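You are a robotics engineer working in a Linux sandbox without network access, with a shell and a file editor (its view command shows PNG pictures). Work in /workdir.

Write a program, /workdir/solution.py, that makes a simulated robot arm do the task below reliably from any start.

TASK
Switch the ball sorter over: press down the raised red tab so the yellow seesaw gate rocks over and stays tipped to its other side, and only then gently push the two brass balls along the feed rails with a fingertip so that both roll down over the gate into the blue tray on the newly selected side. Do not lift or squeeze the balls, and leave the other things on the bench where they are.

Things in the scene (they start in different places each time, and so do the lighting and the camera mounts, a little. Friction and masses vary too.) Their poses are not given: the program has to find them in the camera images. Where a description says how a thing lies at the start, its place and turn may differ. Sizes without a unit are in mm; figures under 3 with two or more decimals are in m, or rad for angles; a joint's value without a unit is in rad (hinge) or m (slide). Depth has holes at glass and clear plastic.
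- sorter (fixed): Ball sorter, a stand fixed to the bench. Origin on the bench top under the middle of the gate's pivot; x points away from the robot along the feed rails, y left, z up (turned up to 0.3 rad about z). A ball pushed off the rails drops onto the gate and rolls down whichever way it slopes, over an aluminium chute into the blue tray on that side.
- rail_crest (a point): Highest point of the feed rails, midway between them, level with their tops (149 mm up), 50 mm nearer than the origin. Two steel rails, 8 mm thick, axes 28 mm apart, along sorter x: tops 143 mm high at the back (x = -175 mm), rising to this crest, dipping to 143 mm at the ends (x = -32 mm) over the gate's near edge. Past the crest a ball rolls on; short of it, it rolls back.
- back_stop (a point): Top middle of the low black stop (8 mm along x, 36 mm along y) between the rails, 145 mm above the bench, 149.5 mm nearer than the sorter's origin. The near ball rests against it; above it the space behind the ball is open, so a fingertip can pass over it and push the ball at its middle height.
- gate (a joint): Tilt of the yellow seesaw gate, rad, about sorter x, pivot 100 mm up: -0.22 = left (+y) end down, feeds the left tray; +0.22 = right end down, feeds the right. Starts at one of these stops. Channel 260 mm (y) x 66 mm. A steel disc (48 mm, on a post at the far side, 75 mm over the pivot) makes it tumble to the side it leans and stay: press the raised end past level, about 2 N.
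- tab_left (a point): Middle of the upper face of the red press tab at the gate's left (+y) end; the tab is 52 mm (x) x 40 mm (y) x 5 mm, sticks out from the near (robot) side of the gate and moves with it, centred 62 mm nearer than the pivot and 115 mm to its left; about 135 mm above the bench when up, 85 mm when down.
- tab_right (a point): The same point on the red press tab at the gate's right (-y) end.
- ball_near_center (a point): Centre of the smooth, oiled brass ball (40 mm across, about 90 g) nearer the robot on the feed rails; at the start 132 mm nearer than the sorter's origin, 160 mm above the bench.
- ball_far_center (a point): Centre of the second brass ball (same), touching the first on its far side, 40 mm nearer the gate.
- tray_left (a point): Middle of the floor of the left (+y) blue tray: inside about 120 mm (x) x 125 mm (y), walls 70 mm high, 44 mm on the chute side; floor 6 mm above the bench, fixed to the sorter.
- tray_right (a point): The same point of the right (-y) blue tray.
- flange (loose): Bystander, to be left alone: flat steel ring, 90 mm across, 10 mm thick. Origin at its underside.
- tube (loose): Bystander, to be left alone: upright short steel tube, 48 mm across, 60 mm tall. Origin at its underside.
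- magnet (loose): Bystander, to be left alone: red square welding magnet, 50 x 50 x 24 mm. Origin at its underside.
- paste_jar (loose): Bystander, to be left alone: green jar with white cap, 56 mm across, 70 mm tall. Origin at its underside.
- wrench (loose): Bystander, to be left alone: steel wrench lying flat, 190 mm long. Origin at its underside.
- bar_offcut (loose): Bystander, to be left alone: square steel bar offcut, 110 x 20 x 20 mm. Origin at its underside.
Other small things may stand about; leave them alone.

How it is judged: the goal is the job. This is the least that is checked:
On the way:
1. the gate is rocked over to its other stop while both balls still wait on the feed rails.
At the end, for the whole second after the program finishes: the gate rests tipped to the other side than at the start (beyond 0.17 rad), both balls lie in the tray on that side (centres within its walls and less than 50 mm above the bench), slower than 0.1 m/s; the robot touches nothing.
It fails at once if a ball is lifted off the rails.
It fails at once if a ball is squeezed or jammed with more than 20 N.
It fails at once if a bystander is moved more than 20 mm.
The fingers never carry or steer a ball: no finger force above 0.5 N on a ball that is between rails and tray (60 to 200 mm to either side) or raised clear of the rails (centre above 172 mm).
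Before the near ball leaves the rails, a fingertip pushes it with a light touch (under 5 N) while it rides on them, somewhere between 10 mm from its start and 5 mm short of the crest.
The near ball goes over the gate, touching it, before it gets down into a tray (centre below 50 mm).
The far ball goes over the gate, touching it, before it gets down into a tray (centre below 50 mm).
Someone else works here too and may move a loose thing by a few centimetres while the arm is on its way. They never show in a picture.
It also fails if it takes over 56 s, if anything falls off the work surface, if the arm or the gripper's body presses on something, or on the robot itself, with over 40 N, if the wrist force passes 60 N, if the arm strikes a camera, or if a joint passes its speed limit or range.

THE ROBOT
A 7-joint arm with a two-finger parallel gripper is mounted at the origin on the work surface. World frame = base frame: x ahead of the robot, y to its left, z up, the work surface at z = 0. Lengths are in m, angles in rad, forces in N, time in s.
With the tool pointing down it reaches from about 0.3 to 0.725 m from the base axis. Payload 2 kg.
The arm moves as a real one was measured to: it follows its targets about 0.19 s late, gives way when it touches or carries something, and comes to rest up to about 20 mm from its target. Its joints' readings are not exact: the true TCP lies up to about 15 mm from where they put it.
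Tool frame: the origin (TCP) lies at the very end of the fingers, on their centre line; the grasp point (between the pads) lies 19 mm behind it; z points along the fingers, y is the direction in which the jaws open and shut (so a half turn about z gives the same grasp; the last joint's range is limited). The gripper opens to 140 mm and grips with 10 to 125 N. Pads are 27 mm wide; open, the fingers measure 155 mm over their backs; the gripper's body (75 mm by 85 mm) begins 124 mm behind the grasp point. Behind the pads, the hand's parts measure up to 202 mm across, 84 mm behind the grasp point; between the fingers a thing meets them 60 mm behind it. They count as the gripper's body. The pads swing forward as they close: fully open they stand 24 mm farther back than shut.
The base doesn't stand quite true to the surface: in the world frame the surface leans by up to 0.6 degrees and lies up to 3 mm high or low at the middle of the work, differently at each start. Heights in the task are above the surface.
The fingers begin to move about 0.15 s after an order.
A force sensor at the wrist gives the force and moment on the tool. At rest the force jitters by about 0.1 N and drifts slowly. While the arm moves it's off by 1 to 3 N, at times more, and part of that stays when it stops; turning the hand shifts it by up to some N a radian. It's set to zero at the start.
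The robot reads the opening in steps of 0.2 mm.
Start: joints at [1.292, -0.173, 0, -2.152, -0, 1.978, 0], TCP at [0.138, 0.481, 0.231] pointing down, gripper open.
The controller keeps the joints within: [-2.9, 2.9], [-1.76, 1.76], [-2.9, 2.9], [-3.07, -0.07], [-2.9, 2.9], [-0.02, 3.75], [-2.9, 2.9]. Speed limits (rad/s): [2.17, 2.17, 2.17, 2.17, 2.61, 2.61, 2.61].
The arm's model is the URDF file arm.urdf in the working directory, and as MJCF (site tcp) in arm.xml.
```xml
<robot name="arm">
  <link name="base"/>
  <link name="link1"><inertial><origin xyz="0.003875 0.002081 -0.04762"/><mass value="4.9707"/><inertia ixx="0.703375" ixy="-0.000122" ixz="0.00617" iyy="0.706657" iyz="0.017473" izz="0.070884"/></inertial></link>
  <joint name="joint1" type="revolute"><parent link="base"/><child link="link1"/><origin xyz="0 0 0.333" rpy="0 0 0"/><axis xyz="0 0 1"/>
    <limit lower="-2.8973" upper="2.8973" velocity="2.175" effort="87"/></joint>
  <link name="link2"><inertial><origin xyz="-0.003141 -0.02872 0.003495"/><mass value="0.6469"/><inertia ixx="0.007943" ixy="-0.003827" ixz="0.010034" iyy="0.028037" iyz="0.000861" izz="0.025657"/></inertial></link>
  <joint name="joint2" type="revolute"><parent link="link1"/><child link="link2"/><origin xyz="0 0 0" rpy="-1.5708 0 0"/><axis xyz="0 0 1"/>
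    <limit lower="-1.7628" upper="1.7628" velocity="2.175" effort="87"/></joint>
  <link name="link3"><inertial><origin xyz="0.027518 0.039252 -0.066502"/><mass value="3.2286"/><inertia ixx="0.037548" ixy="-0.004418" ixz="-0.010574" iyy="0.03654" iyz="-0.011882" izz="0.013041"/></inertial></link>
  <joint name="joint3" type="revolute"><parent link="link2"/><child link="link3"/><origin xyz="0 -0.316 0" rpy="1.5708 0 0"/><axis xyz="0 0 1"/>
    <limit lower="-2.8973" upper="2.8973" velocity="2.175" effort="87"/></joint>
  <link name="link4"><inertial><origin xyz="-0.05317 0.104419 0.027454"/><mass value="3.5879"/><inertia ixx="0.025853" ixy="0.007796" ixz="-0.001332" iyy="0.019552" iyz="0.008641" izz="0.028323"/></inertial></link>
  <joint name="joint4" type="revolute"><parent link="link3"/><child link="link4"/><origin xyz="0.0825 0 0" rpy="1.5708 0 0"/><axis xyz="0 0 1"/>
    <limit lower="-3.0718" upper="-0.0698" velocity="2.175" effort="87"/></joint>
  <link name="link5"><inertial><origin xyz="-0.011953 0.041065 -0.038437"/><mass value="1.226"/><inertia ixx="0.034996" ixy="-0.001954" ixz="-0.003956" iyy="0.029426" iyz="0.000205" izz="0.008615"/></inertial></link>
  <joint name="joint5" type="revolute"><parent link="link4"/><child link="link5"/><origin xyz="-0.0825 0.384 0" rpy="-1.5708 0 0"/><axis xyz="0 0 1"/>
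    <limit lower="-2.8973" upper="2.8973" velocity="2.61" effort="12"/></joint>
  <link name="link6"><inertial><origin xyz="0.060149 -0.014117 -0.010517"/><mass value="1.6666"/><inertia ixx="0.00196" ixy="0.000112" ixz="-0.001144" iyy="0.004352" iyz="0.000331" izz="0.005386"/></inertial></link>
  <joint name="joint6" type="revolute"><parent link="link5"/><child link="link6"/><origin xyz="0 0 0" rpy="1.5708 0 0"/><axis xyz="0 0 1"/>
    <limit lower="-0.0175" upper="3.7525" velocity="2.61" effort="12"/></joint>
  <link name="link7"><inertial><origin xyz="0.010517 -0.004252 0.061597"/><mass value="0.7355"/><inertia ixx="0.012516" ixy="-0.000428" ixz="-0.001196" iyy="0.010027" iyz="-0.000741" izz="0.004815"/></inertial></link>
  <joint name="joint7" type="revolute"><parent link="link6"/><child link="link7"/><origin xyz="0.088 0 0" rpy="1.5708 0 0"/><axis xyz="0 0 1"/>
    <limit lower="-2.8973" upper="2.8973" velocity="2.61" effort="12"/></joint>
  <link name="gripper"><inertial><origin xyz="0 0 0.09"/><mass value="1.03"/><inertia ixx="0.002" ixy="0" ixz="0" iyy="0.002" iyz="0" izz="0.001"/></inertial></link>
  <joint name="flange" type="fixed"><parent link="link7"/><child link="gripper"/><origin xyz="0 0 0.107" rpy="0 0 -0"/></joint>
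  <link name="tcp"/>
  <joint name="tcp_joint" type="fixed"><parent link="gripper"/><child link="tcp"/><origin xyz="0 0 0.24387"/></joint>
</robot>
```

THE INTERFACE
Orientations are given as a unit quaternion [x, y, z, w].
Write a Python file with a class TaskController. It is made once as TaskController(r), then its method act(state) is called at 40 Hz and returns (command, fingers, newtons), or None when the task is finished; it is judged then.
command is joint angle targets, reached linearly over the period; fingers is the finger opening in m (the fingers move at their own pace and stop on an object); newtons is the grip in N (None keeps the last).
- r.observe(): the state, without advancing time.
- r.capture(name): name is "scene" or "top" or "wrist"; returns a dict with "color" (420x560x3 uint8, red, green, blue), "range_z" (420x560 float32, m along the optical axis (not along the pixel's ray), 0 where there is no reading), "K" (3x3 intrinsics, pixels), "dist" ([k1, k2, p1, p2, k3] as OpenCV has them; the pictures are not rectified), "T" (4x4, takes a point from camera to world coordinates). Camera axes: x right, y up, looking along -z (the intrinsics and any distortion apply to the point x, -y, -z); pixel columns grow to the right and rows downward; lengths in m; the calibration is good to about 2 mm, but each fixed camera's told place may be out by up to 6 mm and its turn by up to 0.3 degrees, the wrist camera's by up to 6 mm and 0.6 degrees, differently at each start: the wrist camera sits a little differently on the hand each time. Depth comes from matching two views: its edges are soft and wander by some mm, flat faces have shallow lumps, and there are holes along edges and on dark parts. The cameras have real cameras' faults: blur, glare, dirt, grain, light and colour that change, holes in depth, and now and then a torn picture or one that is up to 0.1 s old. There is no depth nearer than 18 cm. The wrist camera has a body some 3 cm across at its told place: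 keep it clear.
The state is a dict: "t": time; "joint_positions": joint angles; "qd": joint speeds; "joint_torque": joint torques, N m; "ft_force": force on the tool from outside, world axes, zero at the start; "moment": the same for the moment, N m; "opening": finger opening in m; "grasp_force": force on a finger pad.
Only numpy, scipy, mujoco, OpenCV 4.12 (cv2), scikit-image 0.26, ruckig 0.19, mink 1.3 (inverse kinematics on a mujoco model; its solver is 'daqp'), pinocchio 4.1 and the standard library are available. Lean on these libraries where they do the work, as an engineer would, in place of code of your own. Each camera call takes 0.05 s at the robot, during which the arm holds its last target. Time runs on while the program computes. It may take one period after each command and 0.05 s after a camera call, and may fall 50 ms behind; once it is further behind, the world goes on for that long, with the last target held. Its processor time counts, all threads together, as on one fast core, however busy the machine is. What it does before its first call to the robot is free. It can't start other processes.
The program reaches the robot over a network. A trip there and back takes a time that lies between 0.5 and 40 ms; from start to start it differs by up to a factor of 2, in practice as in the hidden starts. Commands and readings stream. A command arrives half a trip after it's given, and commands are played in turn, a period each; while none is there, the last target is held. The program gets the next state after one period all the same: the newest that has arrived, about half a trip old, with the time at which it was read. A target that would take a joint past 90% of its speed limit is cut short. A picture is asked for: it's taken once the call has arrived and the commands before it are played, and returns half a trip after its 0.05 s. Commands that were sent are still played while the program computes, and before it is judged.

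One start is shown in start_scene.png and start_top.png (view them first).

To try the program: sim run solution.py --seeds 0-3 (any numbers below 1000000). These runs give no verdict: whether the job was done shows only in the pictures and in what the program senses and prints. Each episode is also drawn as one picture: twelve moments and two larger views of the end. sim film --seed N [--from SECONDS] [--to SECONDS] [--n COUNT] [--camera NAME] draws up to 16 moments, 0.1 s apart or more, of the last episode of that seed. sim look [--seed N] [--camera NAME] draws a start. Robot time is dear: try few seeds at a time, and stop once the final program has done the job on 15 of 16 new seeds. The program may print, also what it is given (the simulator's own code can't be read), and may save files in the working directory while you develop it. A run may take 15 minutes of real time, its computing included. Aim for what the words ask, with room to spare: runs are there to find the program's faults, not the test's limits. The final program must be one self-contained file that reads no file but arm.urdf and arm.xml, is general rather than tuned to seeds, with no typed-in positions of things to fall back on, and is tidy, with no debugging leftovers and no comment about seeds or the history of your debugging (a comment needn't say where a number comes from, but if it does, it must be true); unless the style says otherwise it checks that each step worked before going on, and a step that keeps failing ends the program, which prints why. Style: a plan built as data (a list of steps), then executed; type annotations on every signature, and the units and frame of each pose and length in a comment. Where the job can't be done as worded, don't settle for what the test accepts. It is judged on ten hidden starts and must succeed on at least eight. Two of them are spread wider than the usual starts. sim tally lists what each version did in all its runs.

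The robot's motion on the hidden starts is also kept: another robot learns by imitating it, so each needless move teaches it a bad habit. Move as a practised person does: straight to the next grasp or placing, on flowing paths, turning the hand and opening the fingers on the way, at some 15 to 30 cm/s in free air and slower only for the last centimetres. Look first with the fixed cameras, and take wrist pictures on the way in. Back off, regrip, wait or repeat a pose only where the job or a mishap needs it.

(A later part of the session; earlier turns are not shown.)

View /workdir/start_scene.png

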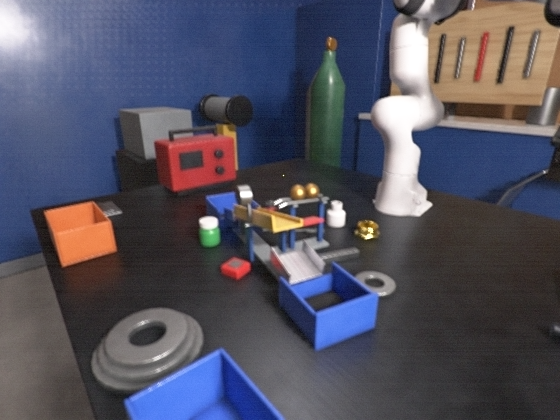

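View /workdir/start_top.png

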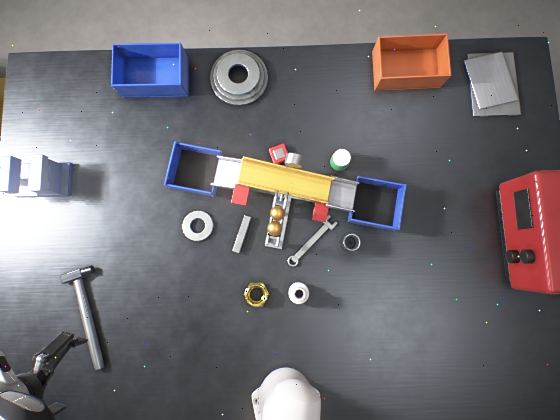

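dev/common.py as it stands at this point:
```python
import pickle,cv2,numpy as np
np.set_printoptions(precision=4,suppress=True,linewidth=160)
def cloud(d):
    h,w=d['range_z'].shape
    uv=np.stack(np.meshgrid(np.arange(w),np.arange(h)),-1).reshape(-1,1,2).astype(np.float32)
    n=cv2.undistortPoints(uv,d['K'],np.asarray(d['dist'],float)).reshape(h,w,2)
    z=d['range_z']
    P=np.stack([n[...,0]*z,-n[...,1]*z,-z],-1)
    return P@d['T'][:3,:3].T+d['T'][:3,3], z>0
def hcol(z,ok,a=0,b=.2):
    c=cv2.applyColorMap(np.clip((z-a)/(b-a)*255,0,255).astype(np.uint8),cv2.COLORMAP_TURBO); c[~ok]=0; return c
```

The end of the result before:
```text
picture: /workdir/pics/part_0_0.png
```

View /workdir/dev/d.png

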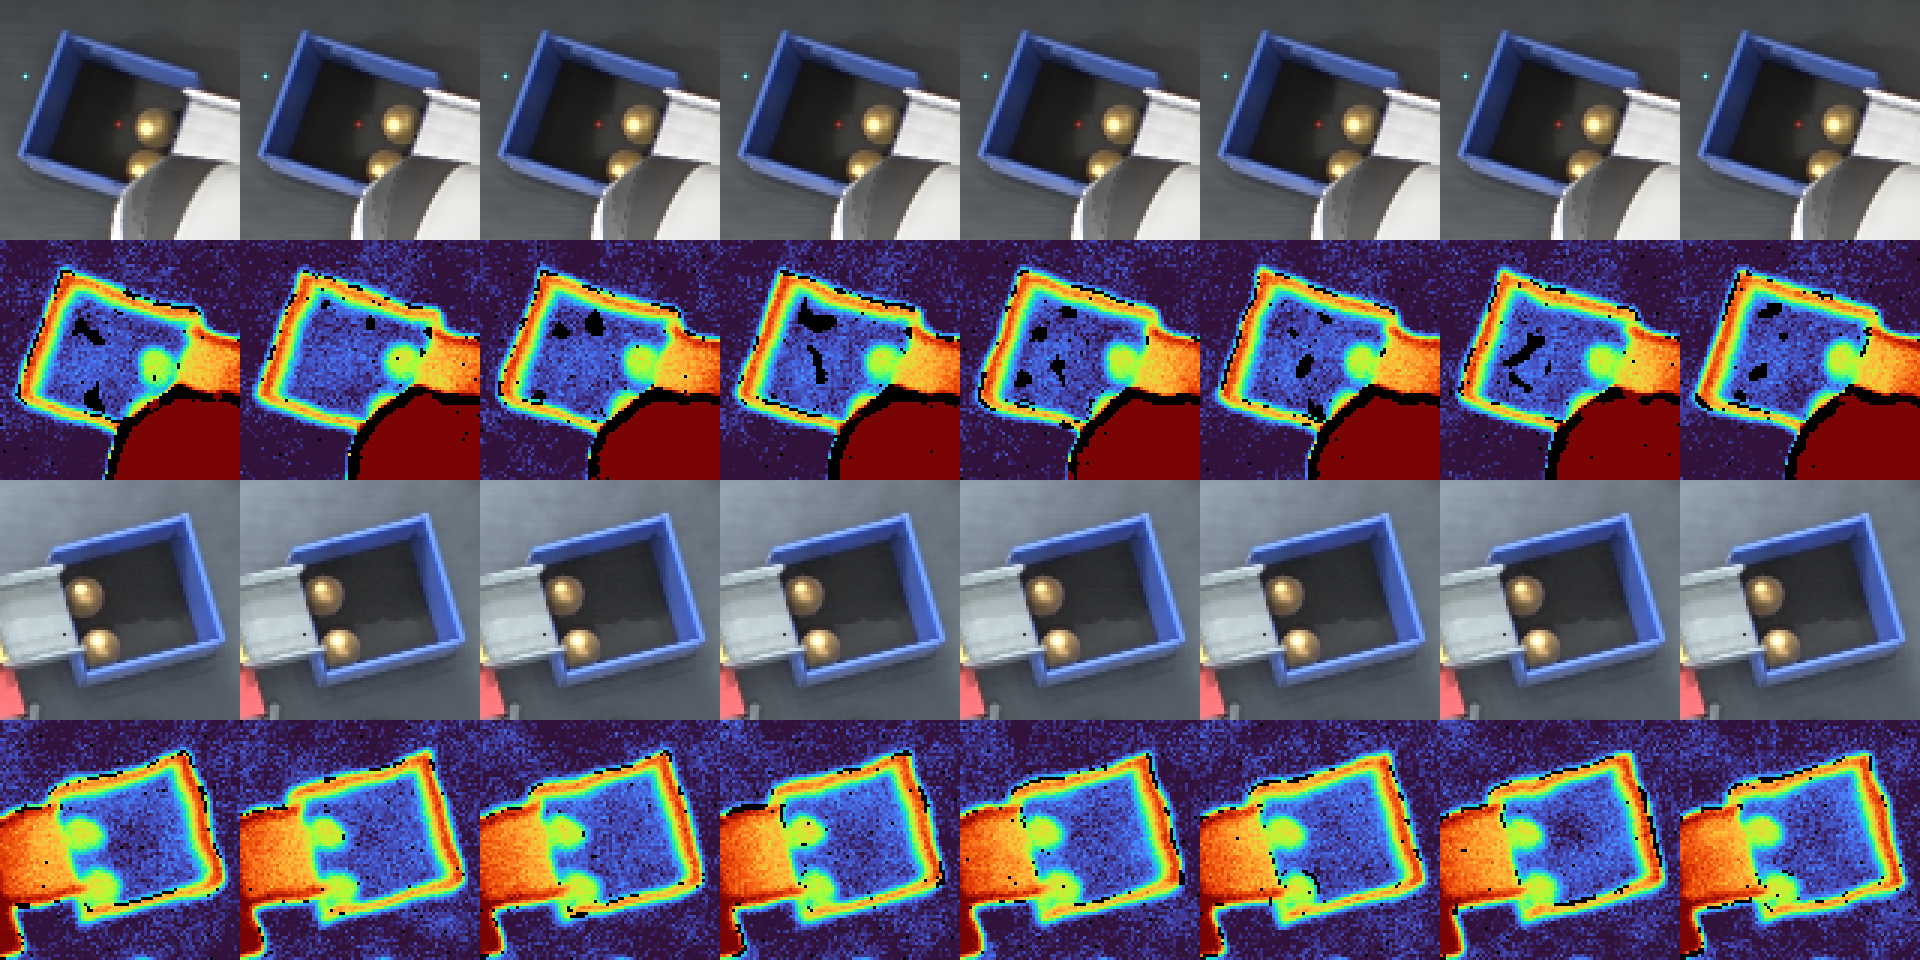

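```bash
cd /workdir; cat > dev/id.py <<'E'
from common import *
import mujoco
from scipy.signal import savgol_filter
from scipy.optimize import least_squares
m=mujoco.MjModel.from_xml_path('arm.xml'); D=mujoco.MjData(m)
logs=[pickle.load(open(f'dev/{n}.pkl','rb'))[0] for n in ('ex0','r0','r1')]
data=[]
for log in logs:
    t=np.array([l[0]['t'] for l in log]); q=np.array([l[0]['joint_positions'] for l in log]); qd=np.array([l[0]['qd'] for l in log]); c=np.array([l[1] for l in log]); tau=np.array([l[0]['joint_torque'] for l in log])
    tt=np.arange(t[0]+.1,t[-1],.025); I=lambda a,tt=tt,t=t:np.stack([np.interp(tt,t,a[:,k]) for k in range(7)],1)
    Q=I(q); V=savgol_filter(Q,7,3,deriv=1,delta=.025,axis=0); A=savgol_filter(Q,9,3,deriv=2,delta=.025,axis=0); T=I(tau)
    Js=[];G=[];Ms=[]
    for a,b in zip(Q,V):
        D.qpos[:]=a; D.qvel[:]=b; mujoco.mj_forward(m,D); J=np.zeros((6,7)); mujoco.mj_jacSite(m,D,J[:3],J[3:],0); Js.append(J); G.append(D.qfrc_bias.copy()); Mx=np.zeros((7,7)); 
        for k in range(7): mujoco.mj_mulM(m,D,Mx[k],np.eye(7)[k])
        Ms.append(Mx)
    def C(d,t=t,c=c,tt=tt): return np.stack([np.interp(tt-d,np.c_[t,t+.0249].ravel(),np.c_[np.r_[c[0,k],c[:-1,k]],c[:,k]].ravel()) for k in range(7)],1)
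    data.append((Q,V,A,T,np.array(Js),np.array(G),np.array(Ms),C))
Q,V,A,T,J,G,Ms=[np.concatenate([d[i] for d in data]) for i in range(7)]
MA=np.einsum('nij,nj->ni',Ms,A); Pt=np.einsum('nki,nkj->nij',J[:,:3],J[:,:3]); Pr=np.einsum('nki,nkj->nij',J[:,3:],J[:,3:])
mv=lambda P,x:np.einsum('nij,nj->ni',P,x); dg=lambda x:x[:,:,None]*np.eye(7)
print('tau-G-MA',(T-G-MA).std(0),'tau-G',(T-G).std(0))
for d in (0,.01,.02,.03,.045,.06,.09):
    E=np.concatenate([x[7](d) for x in data])-Q
    X=np.concatenate([dg(E),-dg(V),mv(Pt,E)[...,None],mv(Pr,E)[...,None],-mv(Pt,V)[...,None],-mv(Pr,V)[...,None],dg(E*0+1)],2).reshape(-1,25)
    y=(T-G).ravel(); w=np.linalg.lstsq(X,y,rcond=None)[0]; print(d,(X@w-y).reshape(-1,7).std(0),w.round(1))
R=T-G-MA
for k in range(7):
    mk=abs(V[:,k])>.02
    if mk.sum()>20: X=np.c_[np.sign(V[mk,k]),V[mk,k],np.ones(mk.sum())]; w=np.linalg.lstsq(X,R[mk,k],rcond=None)[0]; print(k,w,(X@w-R[mk,k]).std())
E
python dev/id.py
```

View /workdir/pics/part_0_0.png

```text
tau-G-MA [0.745  1.0429 0.5141 0.9189 0.1754 0.6008 0.3997] tau-G [0.8507 1.3106 0.6787 1.0011 0.177  0.6109 0.3998]
0 [0.2987 0.3581 0.2719 0.4311 0.1695 0.2756 0.1788] [    40.4     43.5     57.6     10.  -12417.1     26.5     25.       8.7      9.1    -14.7      2.4     99.       4.8      4.7    140.6     -9.      21.
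     -1.5      0.1     -0.9     -0.1      0.8     -0.1      0.2     -0.1]
0.01 [0.2801 0.3324 0.2642 0.4156 0.1648 0.2678 0.1652] [    41.7     45.8     58.9     10.7 -11486.3     27.6     25.6      8.6      9.3    -14.9      2.7    106.3      5.       4.6    149.8     -9.1     21.4
     -1.5      0.1     -0.9     -0.1      0.8     -0.1      0.2     -0.1]
0.02 [0.2637 0.307  0.2566 0.4    0.1594 0.2623 0.1515] [    42.6     48.1     60.1     11.5 -10506.1     28.8     26.2      8.4      9.5    -15.3      2.9    109.3      5.1      4.4    159.5     -9.2     21.8
     -1.4      0.1     -0.8     -0.1      0.8     -0.1      0.2     -0.1]
0.03 [0.2518 0.2828 0.2502 0.3847 0.1535 0.2595 0.1379] [   43.3    50.5    61.5    12.4 -9455.4    29.8    26.8     8.      9.7   -15.7     3.2   107.4     5.2     4.3   169.2    -9.3    22.     -1.3     0.1
    -0.8    -0.1     0.7    -0.1     0.2    -0.1]
0.045 [0.248  0.254  0.2438 0.3641 0.1444 0.2606 0.1191] [   43.4    54.2    63.5    13.7 -7946.1    31.4    27.5     7.4     9.9   -16.6     3.6    93.3     5.3     4.    183.6    -9.5    21.8    -1.2     0.1
    -0.7    -0.1     0.7    -0.1     0.2    -0.1]
0.06 [0.2652 0.2416 0.2444 0.3482 0.1354 0.2673 0.1022] [   42.3    57.6    65.7    15.  -6572.6    32.7    28.1     6.6    10.    -17.8     4.     65.      5.3     3.7   196.7    -9.7    21.2    -1.1     0.1
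    -0.6    -0.2     0.6    -0.1     0.2    -0.1]
0.09 [0.3431 0.2937 0.268  0.3416 0.1218 0.2883 0.0783] [   37.     63.3    70.     17.3 -5050.     34.8    29.1     4.7     9.6   -20.6     4.4     8.4     4.9     3.    216.5   -10.3    17.9    -0.8     0.
    -0.5    -0.2     0.6    -0.1     0.3    -0.1]
0 [ 1.0334 -0.4444 -0.3933] 0.13131654641129994
1 [ 1.1052 -0.0376 -2.072 ] 0.24132531321452558
2 [-0.0079  7.7617  0.0079] 0.11713625016006818
3 [ 1.0243 -0.212   1.3133] 0.12699938562124172
5 [ 0.7599 -0.1531  0.0143] 0.07564235980229461
6 [ 0.5402 -0.0013 -0.0009] 0.016522810124679505
```

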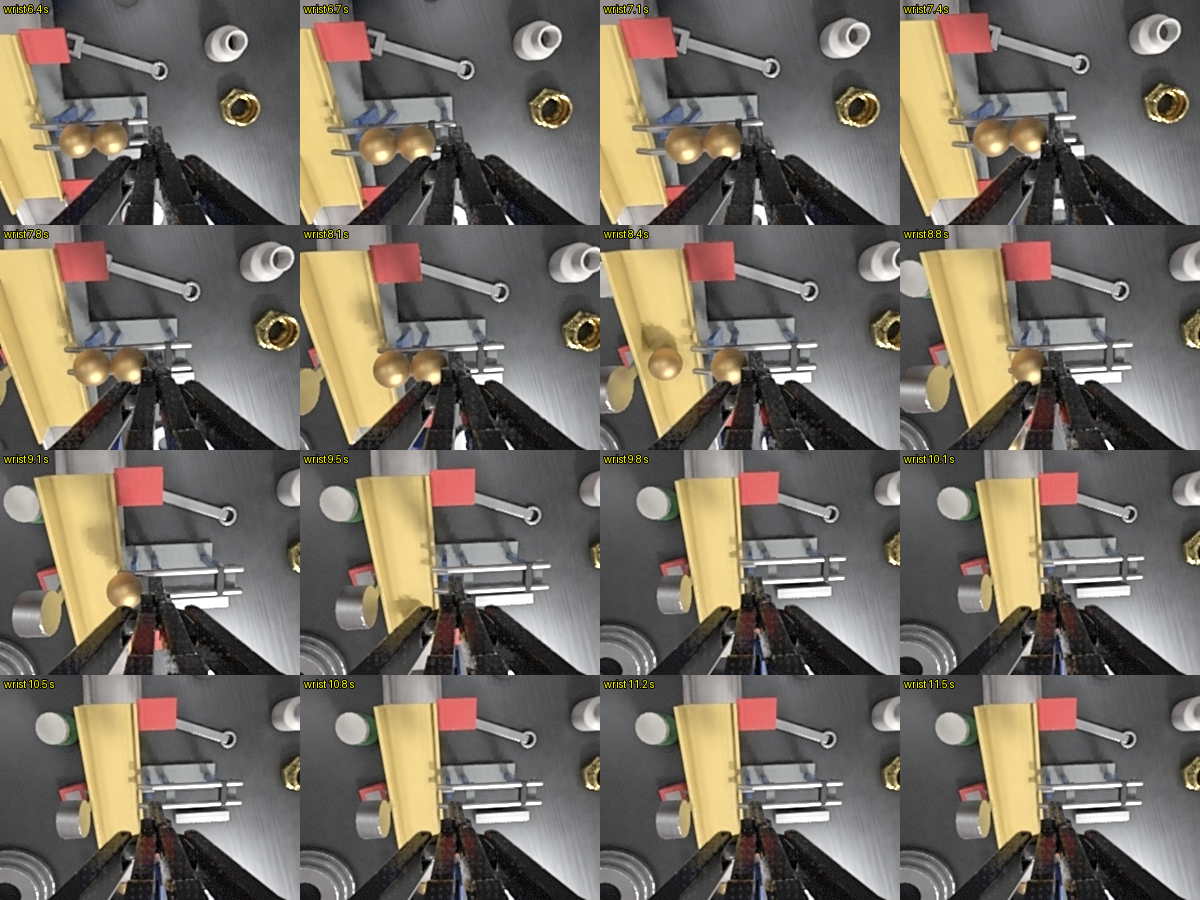

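```bash
cd /workdir; cat > dev/id2.py <<'E'
exec(open('dev/id.py').read().split("print('tau-G-MA")[0])
for k in (0,1,2,3,5,6):
  for d in (0,.02,.04,.06,.08,.1,.13):
    E=np.concatenate([x[7](d) for x in data])-Q
    X=np.c_[E[:,k],-V[:,k],np.ones(len(E))]; y=(T-G)[:,k]; w=np.linalg.lstsq(X,y,rcond=None)[0]
    mk=abs(V[:,k])>.02; X2=np.c_[MA[:,k],V[:,k],np.sign(V[:,k]),np.ones(len(E))][mk]; w2=np.linalg.lstsq(X2,E[mk,k],rcond=None)[0]
    print(k+1,d,w,round((X@w-y).std(),3),'|',w2,round((X2@w2-E[mk,k]).std(),4))
E
python dev/id2.py
```

```text
1 0 [75.0934 14.0898  0.4931] 0.354 | [ 0.0116  0.1869  0.0112 -0.012 ] 0.004
1 0.02 [80.0713 13.5548  0.5676] 0.344 | [ 0.0094  0.1677  0.0112 -0.0118] 0.0033
1 0.04 [83.2628 12.5251  0.6132] 0.354 | [ 0.0073  0.1485  0.0111 -0.0117] 0.0028
1 0.06 [83.977  11.0048  0.619 ] 0.39 | [ 0.0052  0.1291  0.0111 -0.0116] 0.0026
1 0.08 [82.128   9.1206  0.5845] 0.44 | [ 0.0033  0.1095  0.0111 -0.0115] 0.0025
1 0.1 [78.446   7.1108  0.5217] 0.493 | [ 0.0015  0.0898  0.0111 -0.0114] 0.0026
1 0.13 [72.0248  4.2877  0.4151] 0.558 | [-0.0006  0.06    0.011  -0.0113] 0.0027
2 0 [47.8919 10.709  -1.3669] 0.611 | [ 0.017   0.2455  0.0148 -0.0124] 0.012
2 0.02 [52.3578 11.0939 -1.311 ] 0.614 | [ 0.0147  0.2288  0.0146 -0.0126] 0.0108
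2 0.04 [56.5526 11.2328 -1.2585] 0.628 | [ 0.0125  0.2116  0.0144 -0.0127] 0.0098
2 0.06 [60.0011 11.027  -1.2155] 0.657 | [ 0.0104  0.194   0.0142 -0.0129] 0.009
2 0.08 [62.1388 10.3864 -1.1888] 0.702 | [ 0.0085  0.1758  0.0141 -0.013 ] 0.0084
2 0.1 [62.5132  9.2975 -1.1843] 0.757 | [ 0.0067  0.1573  0.0139 -0.0131] 0.008
2 0.13 [59.6544  7.025  -1.2203] 0.847 | [ 0.0043  0.1289  0.0137 -0.0132] 0.0076
3 0 [ 23.4747 -70.7824   0.2563] 0.513 | [-0.0034  0.3901 -0.0069  0.0069] 0.0032
3 0.02 [ 23.4748 -70.7824   0.2563] 0.513 | [-0.0034  0.3901 -0.0069  0.0069] 0.0032
3 0.04 [ 23.4748 -70.7824   0.2563] 0.513 | [-0.0034  0.3901 -0.0069  0.0069] 0.0032
3 0.06 [ 23.4748 -70.7824   0.2563] 0.513 | [-0.0034  0.3901 -0.0069  0.0069] 0.0032
3 0.08 [ 23.4748 -70.7825   0.2563] 0.513 | [-0.0034  0.3901 -0.0069  0.0069] 0.0032
3 0.1 [ 23.4748 -70.7825   0.2563] 0.513 | [-0.0034  0.3901 -0.0069  0.0069] 0.0032
3 0.13 [ 23.4748 -70.7825   0.2563] 0.513 | [-0.0034  0.3901 -0.0069  0.0069] 0.0032
4 0 [24.7397  4.229   1.1632] 0.556 | [0.025  0.2305 0.0215 0.0056] 0.017
4 0.02 [27.7439  4.6935  1.1564] 0.538 | [0.0212 0.2181 0.0205 0.0055] 0.015
4 0.04 [30.8124  5.0604  1.1496] 0.522 | [0.0176 0.2049 0.0196 0.0053] 0.0132
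4 0.06 [33.7009  5.2607  1.1433] 0.509 | [0.0141 0.1909 0.0187 0.0052] 0.0116
4 0.08 [36.1243  5.2288  1.1383] 0.504 | [0.0108 0.176  0.0179 0.0052] 0.0102
4 0.1 [37.8267  4.9347  1.1349] 0.506 | [0.0079 0.1604 0.0172 0.0051] 0.009
4 0.13 [38.7913  4.0413  1.1336] 0.521 | [0.004  0.1354 0.0164 0.005 ] 0.0079
6 0 [16.5847  0.7524  0.1311] 0.388 | [-0.1701  0.1388  0.0284 -0.0098] 0.0137
6 0.02 [17.9344  0.8447  0.1446] 0.378 | [-0.1491  0.1279  0.0273 -0.0099] 0.013
6 0.04 [19.1957  0.8621  0.1571] 0.369 | [-0.1285  0.1157  0.0263 -0.0099] 0.0124
6 0.06 [20.3083  0.7939  0.1679] 0.361 | [-0.1089  0.1025  0.0254 -0.01  ] 0.0119
6 0.08 [21.2341  0.6375  0.1767] 0.354 | [-0.0903  0.0881  0.0246 -0.01  ] 0.0116
6 0.1 [21.945   0.3963  0.1832] 0.349 | [-0.0729  0.0728  0.0238 -0.0101] 0.0114
6 0.13 [22.598  -0.1017  0.1887] 0.344 | [-0.0503  0.0481  0.0229 -0.0102] 0.0112
7 0 [18.9662  3.5847 -0.0742] 0.132 | [0.8809 0.1937 0.0245 0.0015] 0.0038
7 0.02 [19.8332  3.3891 -0.0668] 0.109 | [0.7193 0.174  0.0247 0.0017] 0.0031
7 0.04 [20.5268  3.127  -0.0611] 0.087 | [0.5643 0.1542 0.0248 0.0019] 0.0025
7 0.06 [21.0341  2.8062 -0.0571] 0.067 | [0.4171 0.1343 0.0249 0.002 ] 0.0022
7 0.08 [21.357   2.4356 -0.0547] 0.053 | [0.2833 0.1143 0.025  0.0021] 0.0021
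7 0.1 [21.5307  2.0335 -0.0537] 0.045 | [0.1657 0.0942 0.0251 0.0022] 0.0021
7 0.13 [21.6094  1.3975 -0.0535] 0.046 | [0.0273 0.064  0.0251 0.0023] 0.0021
```

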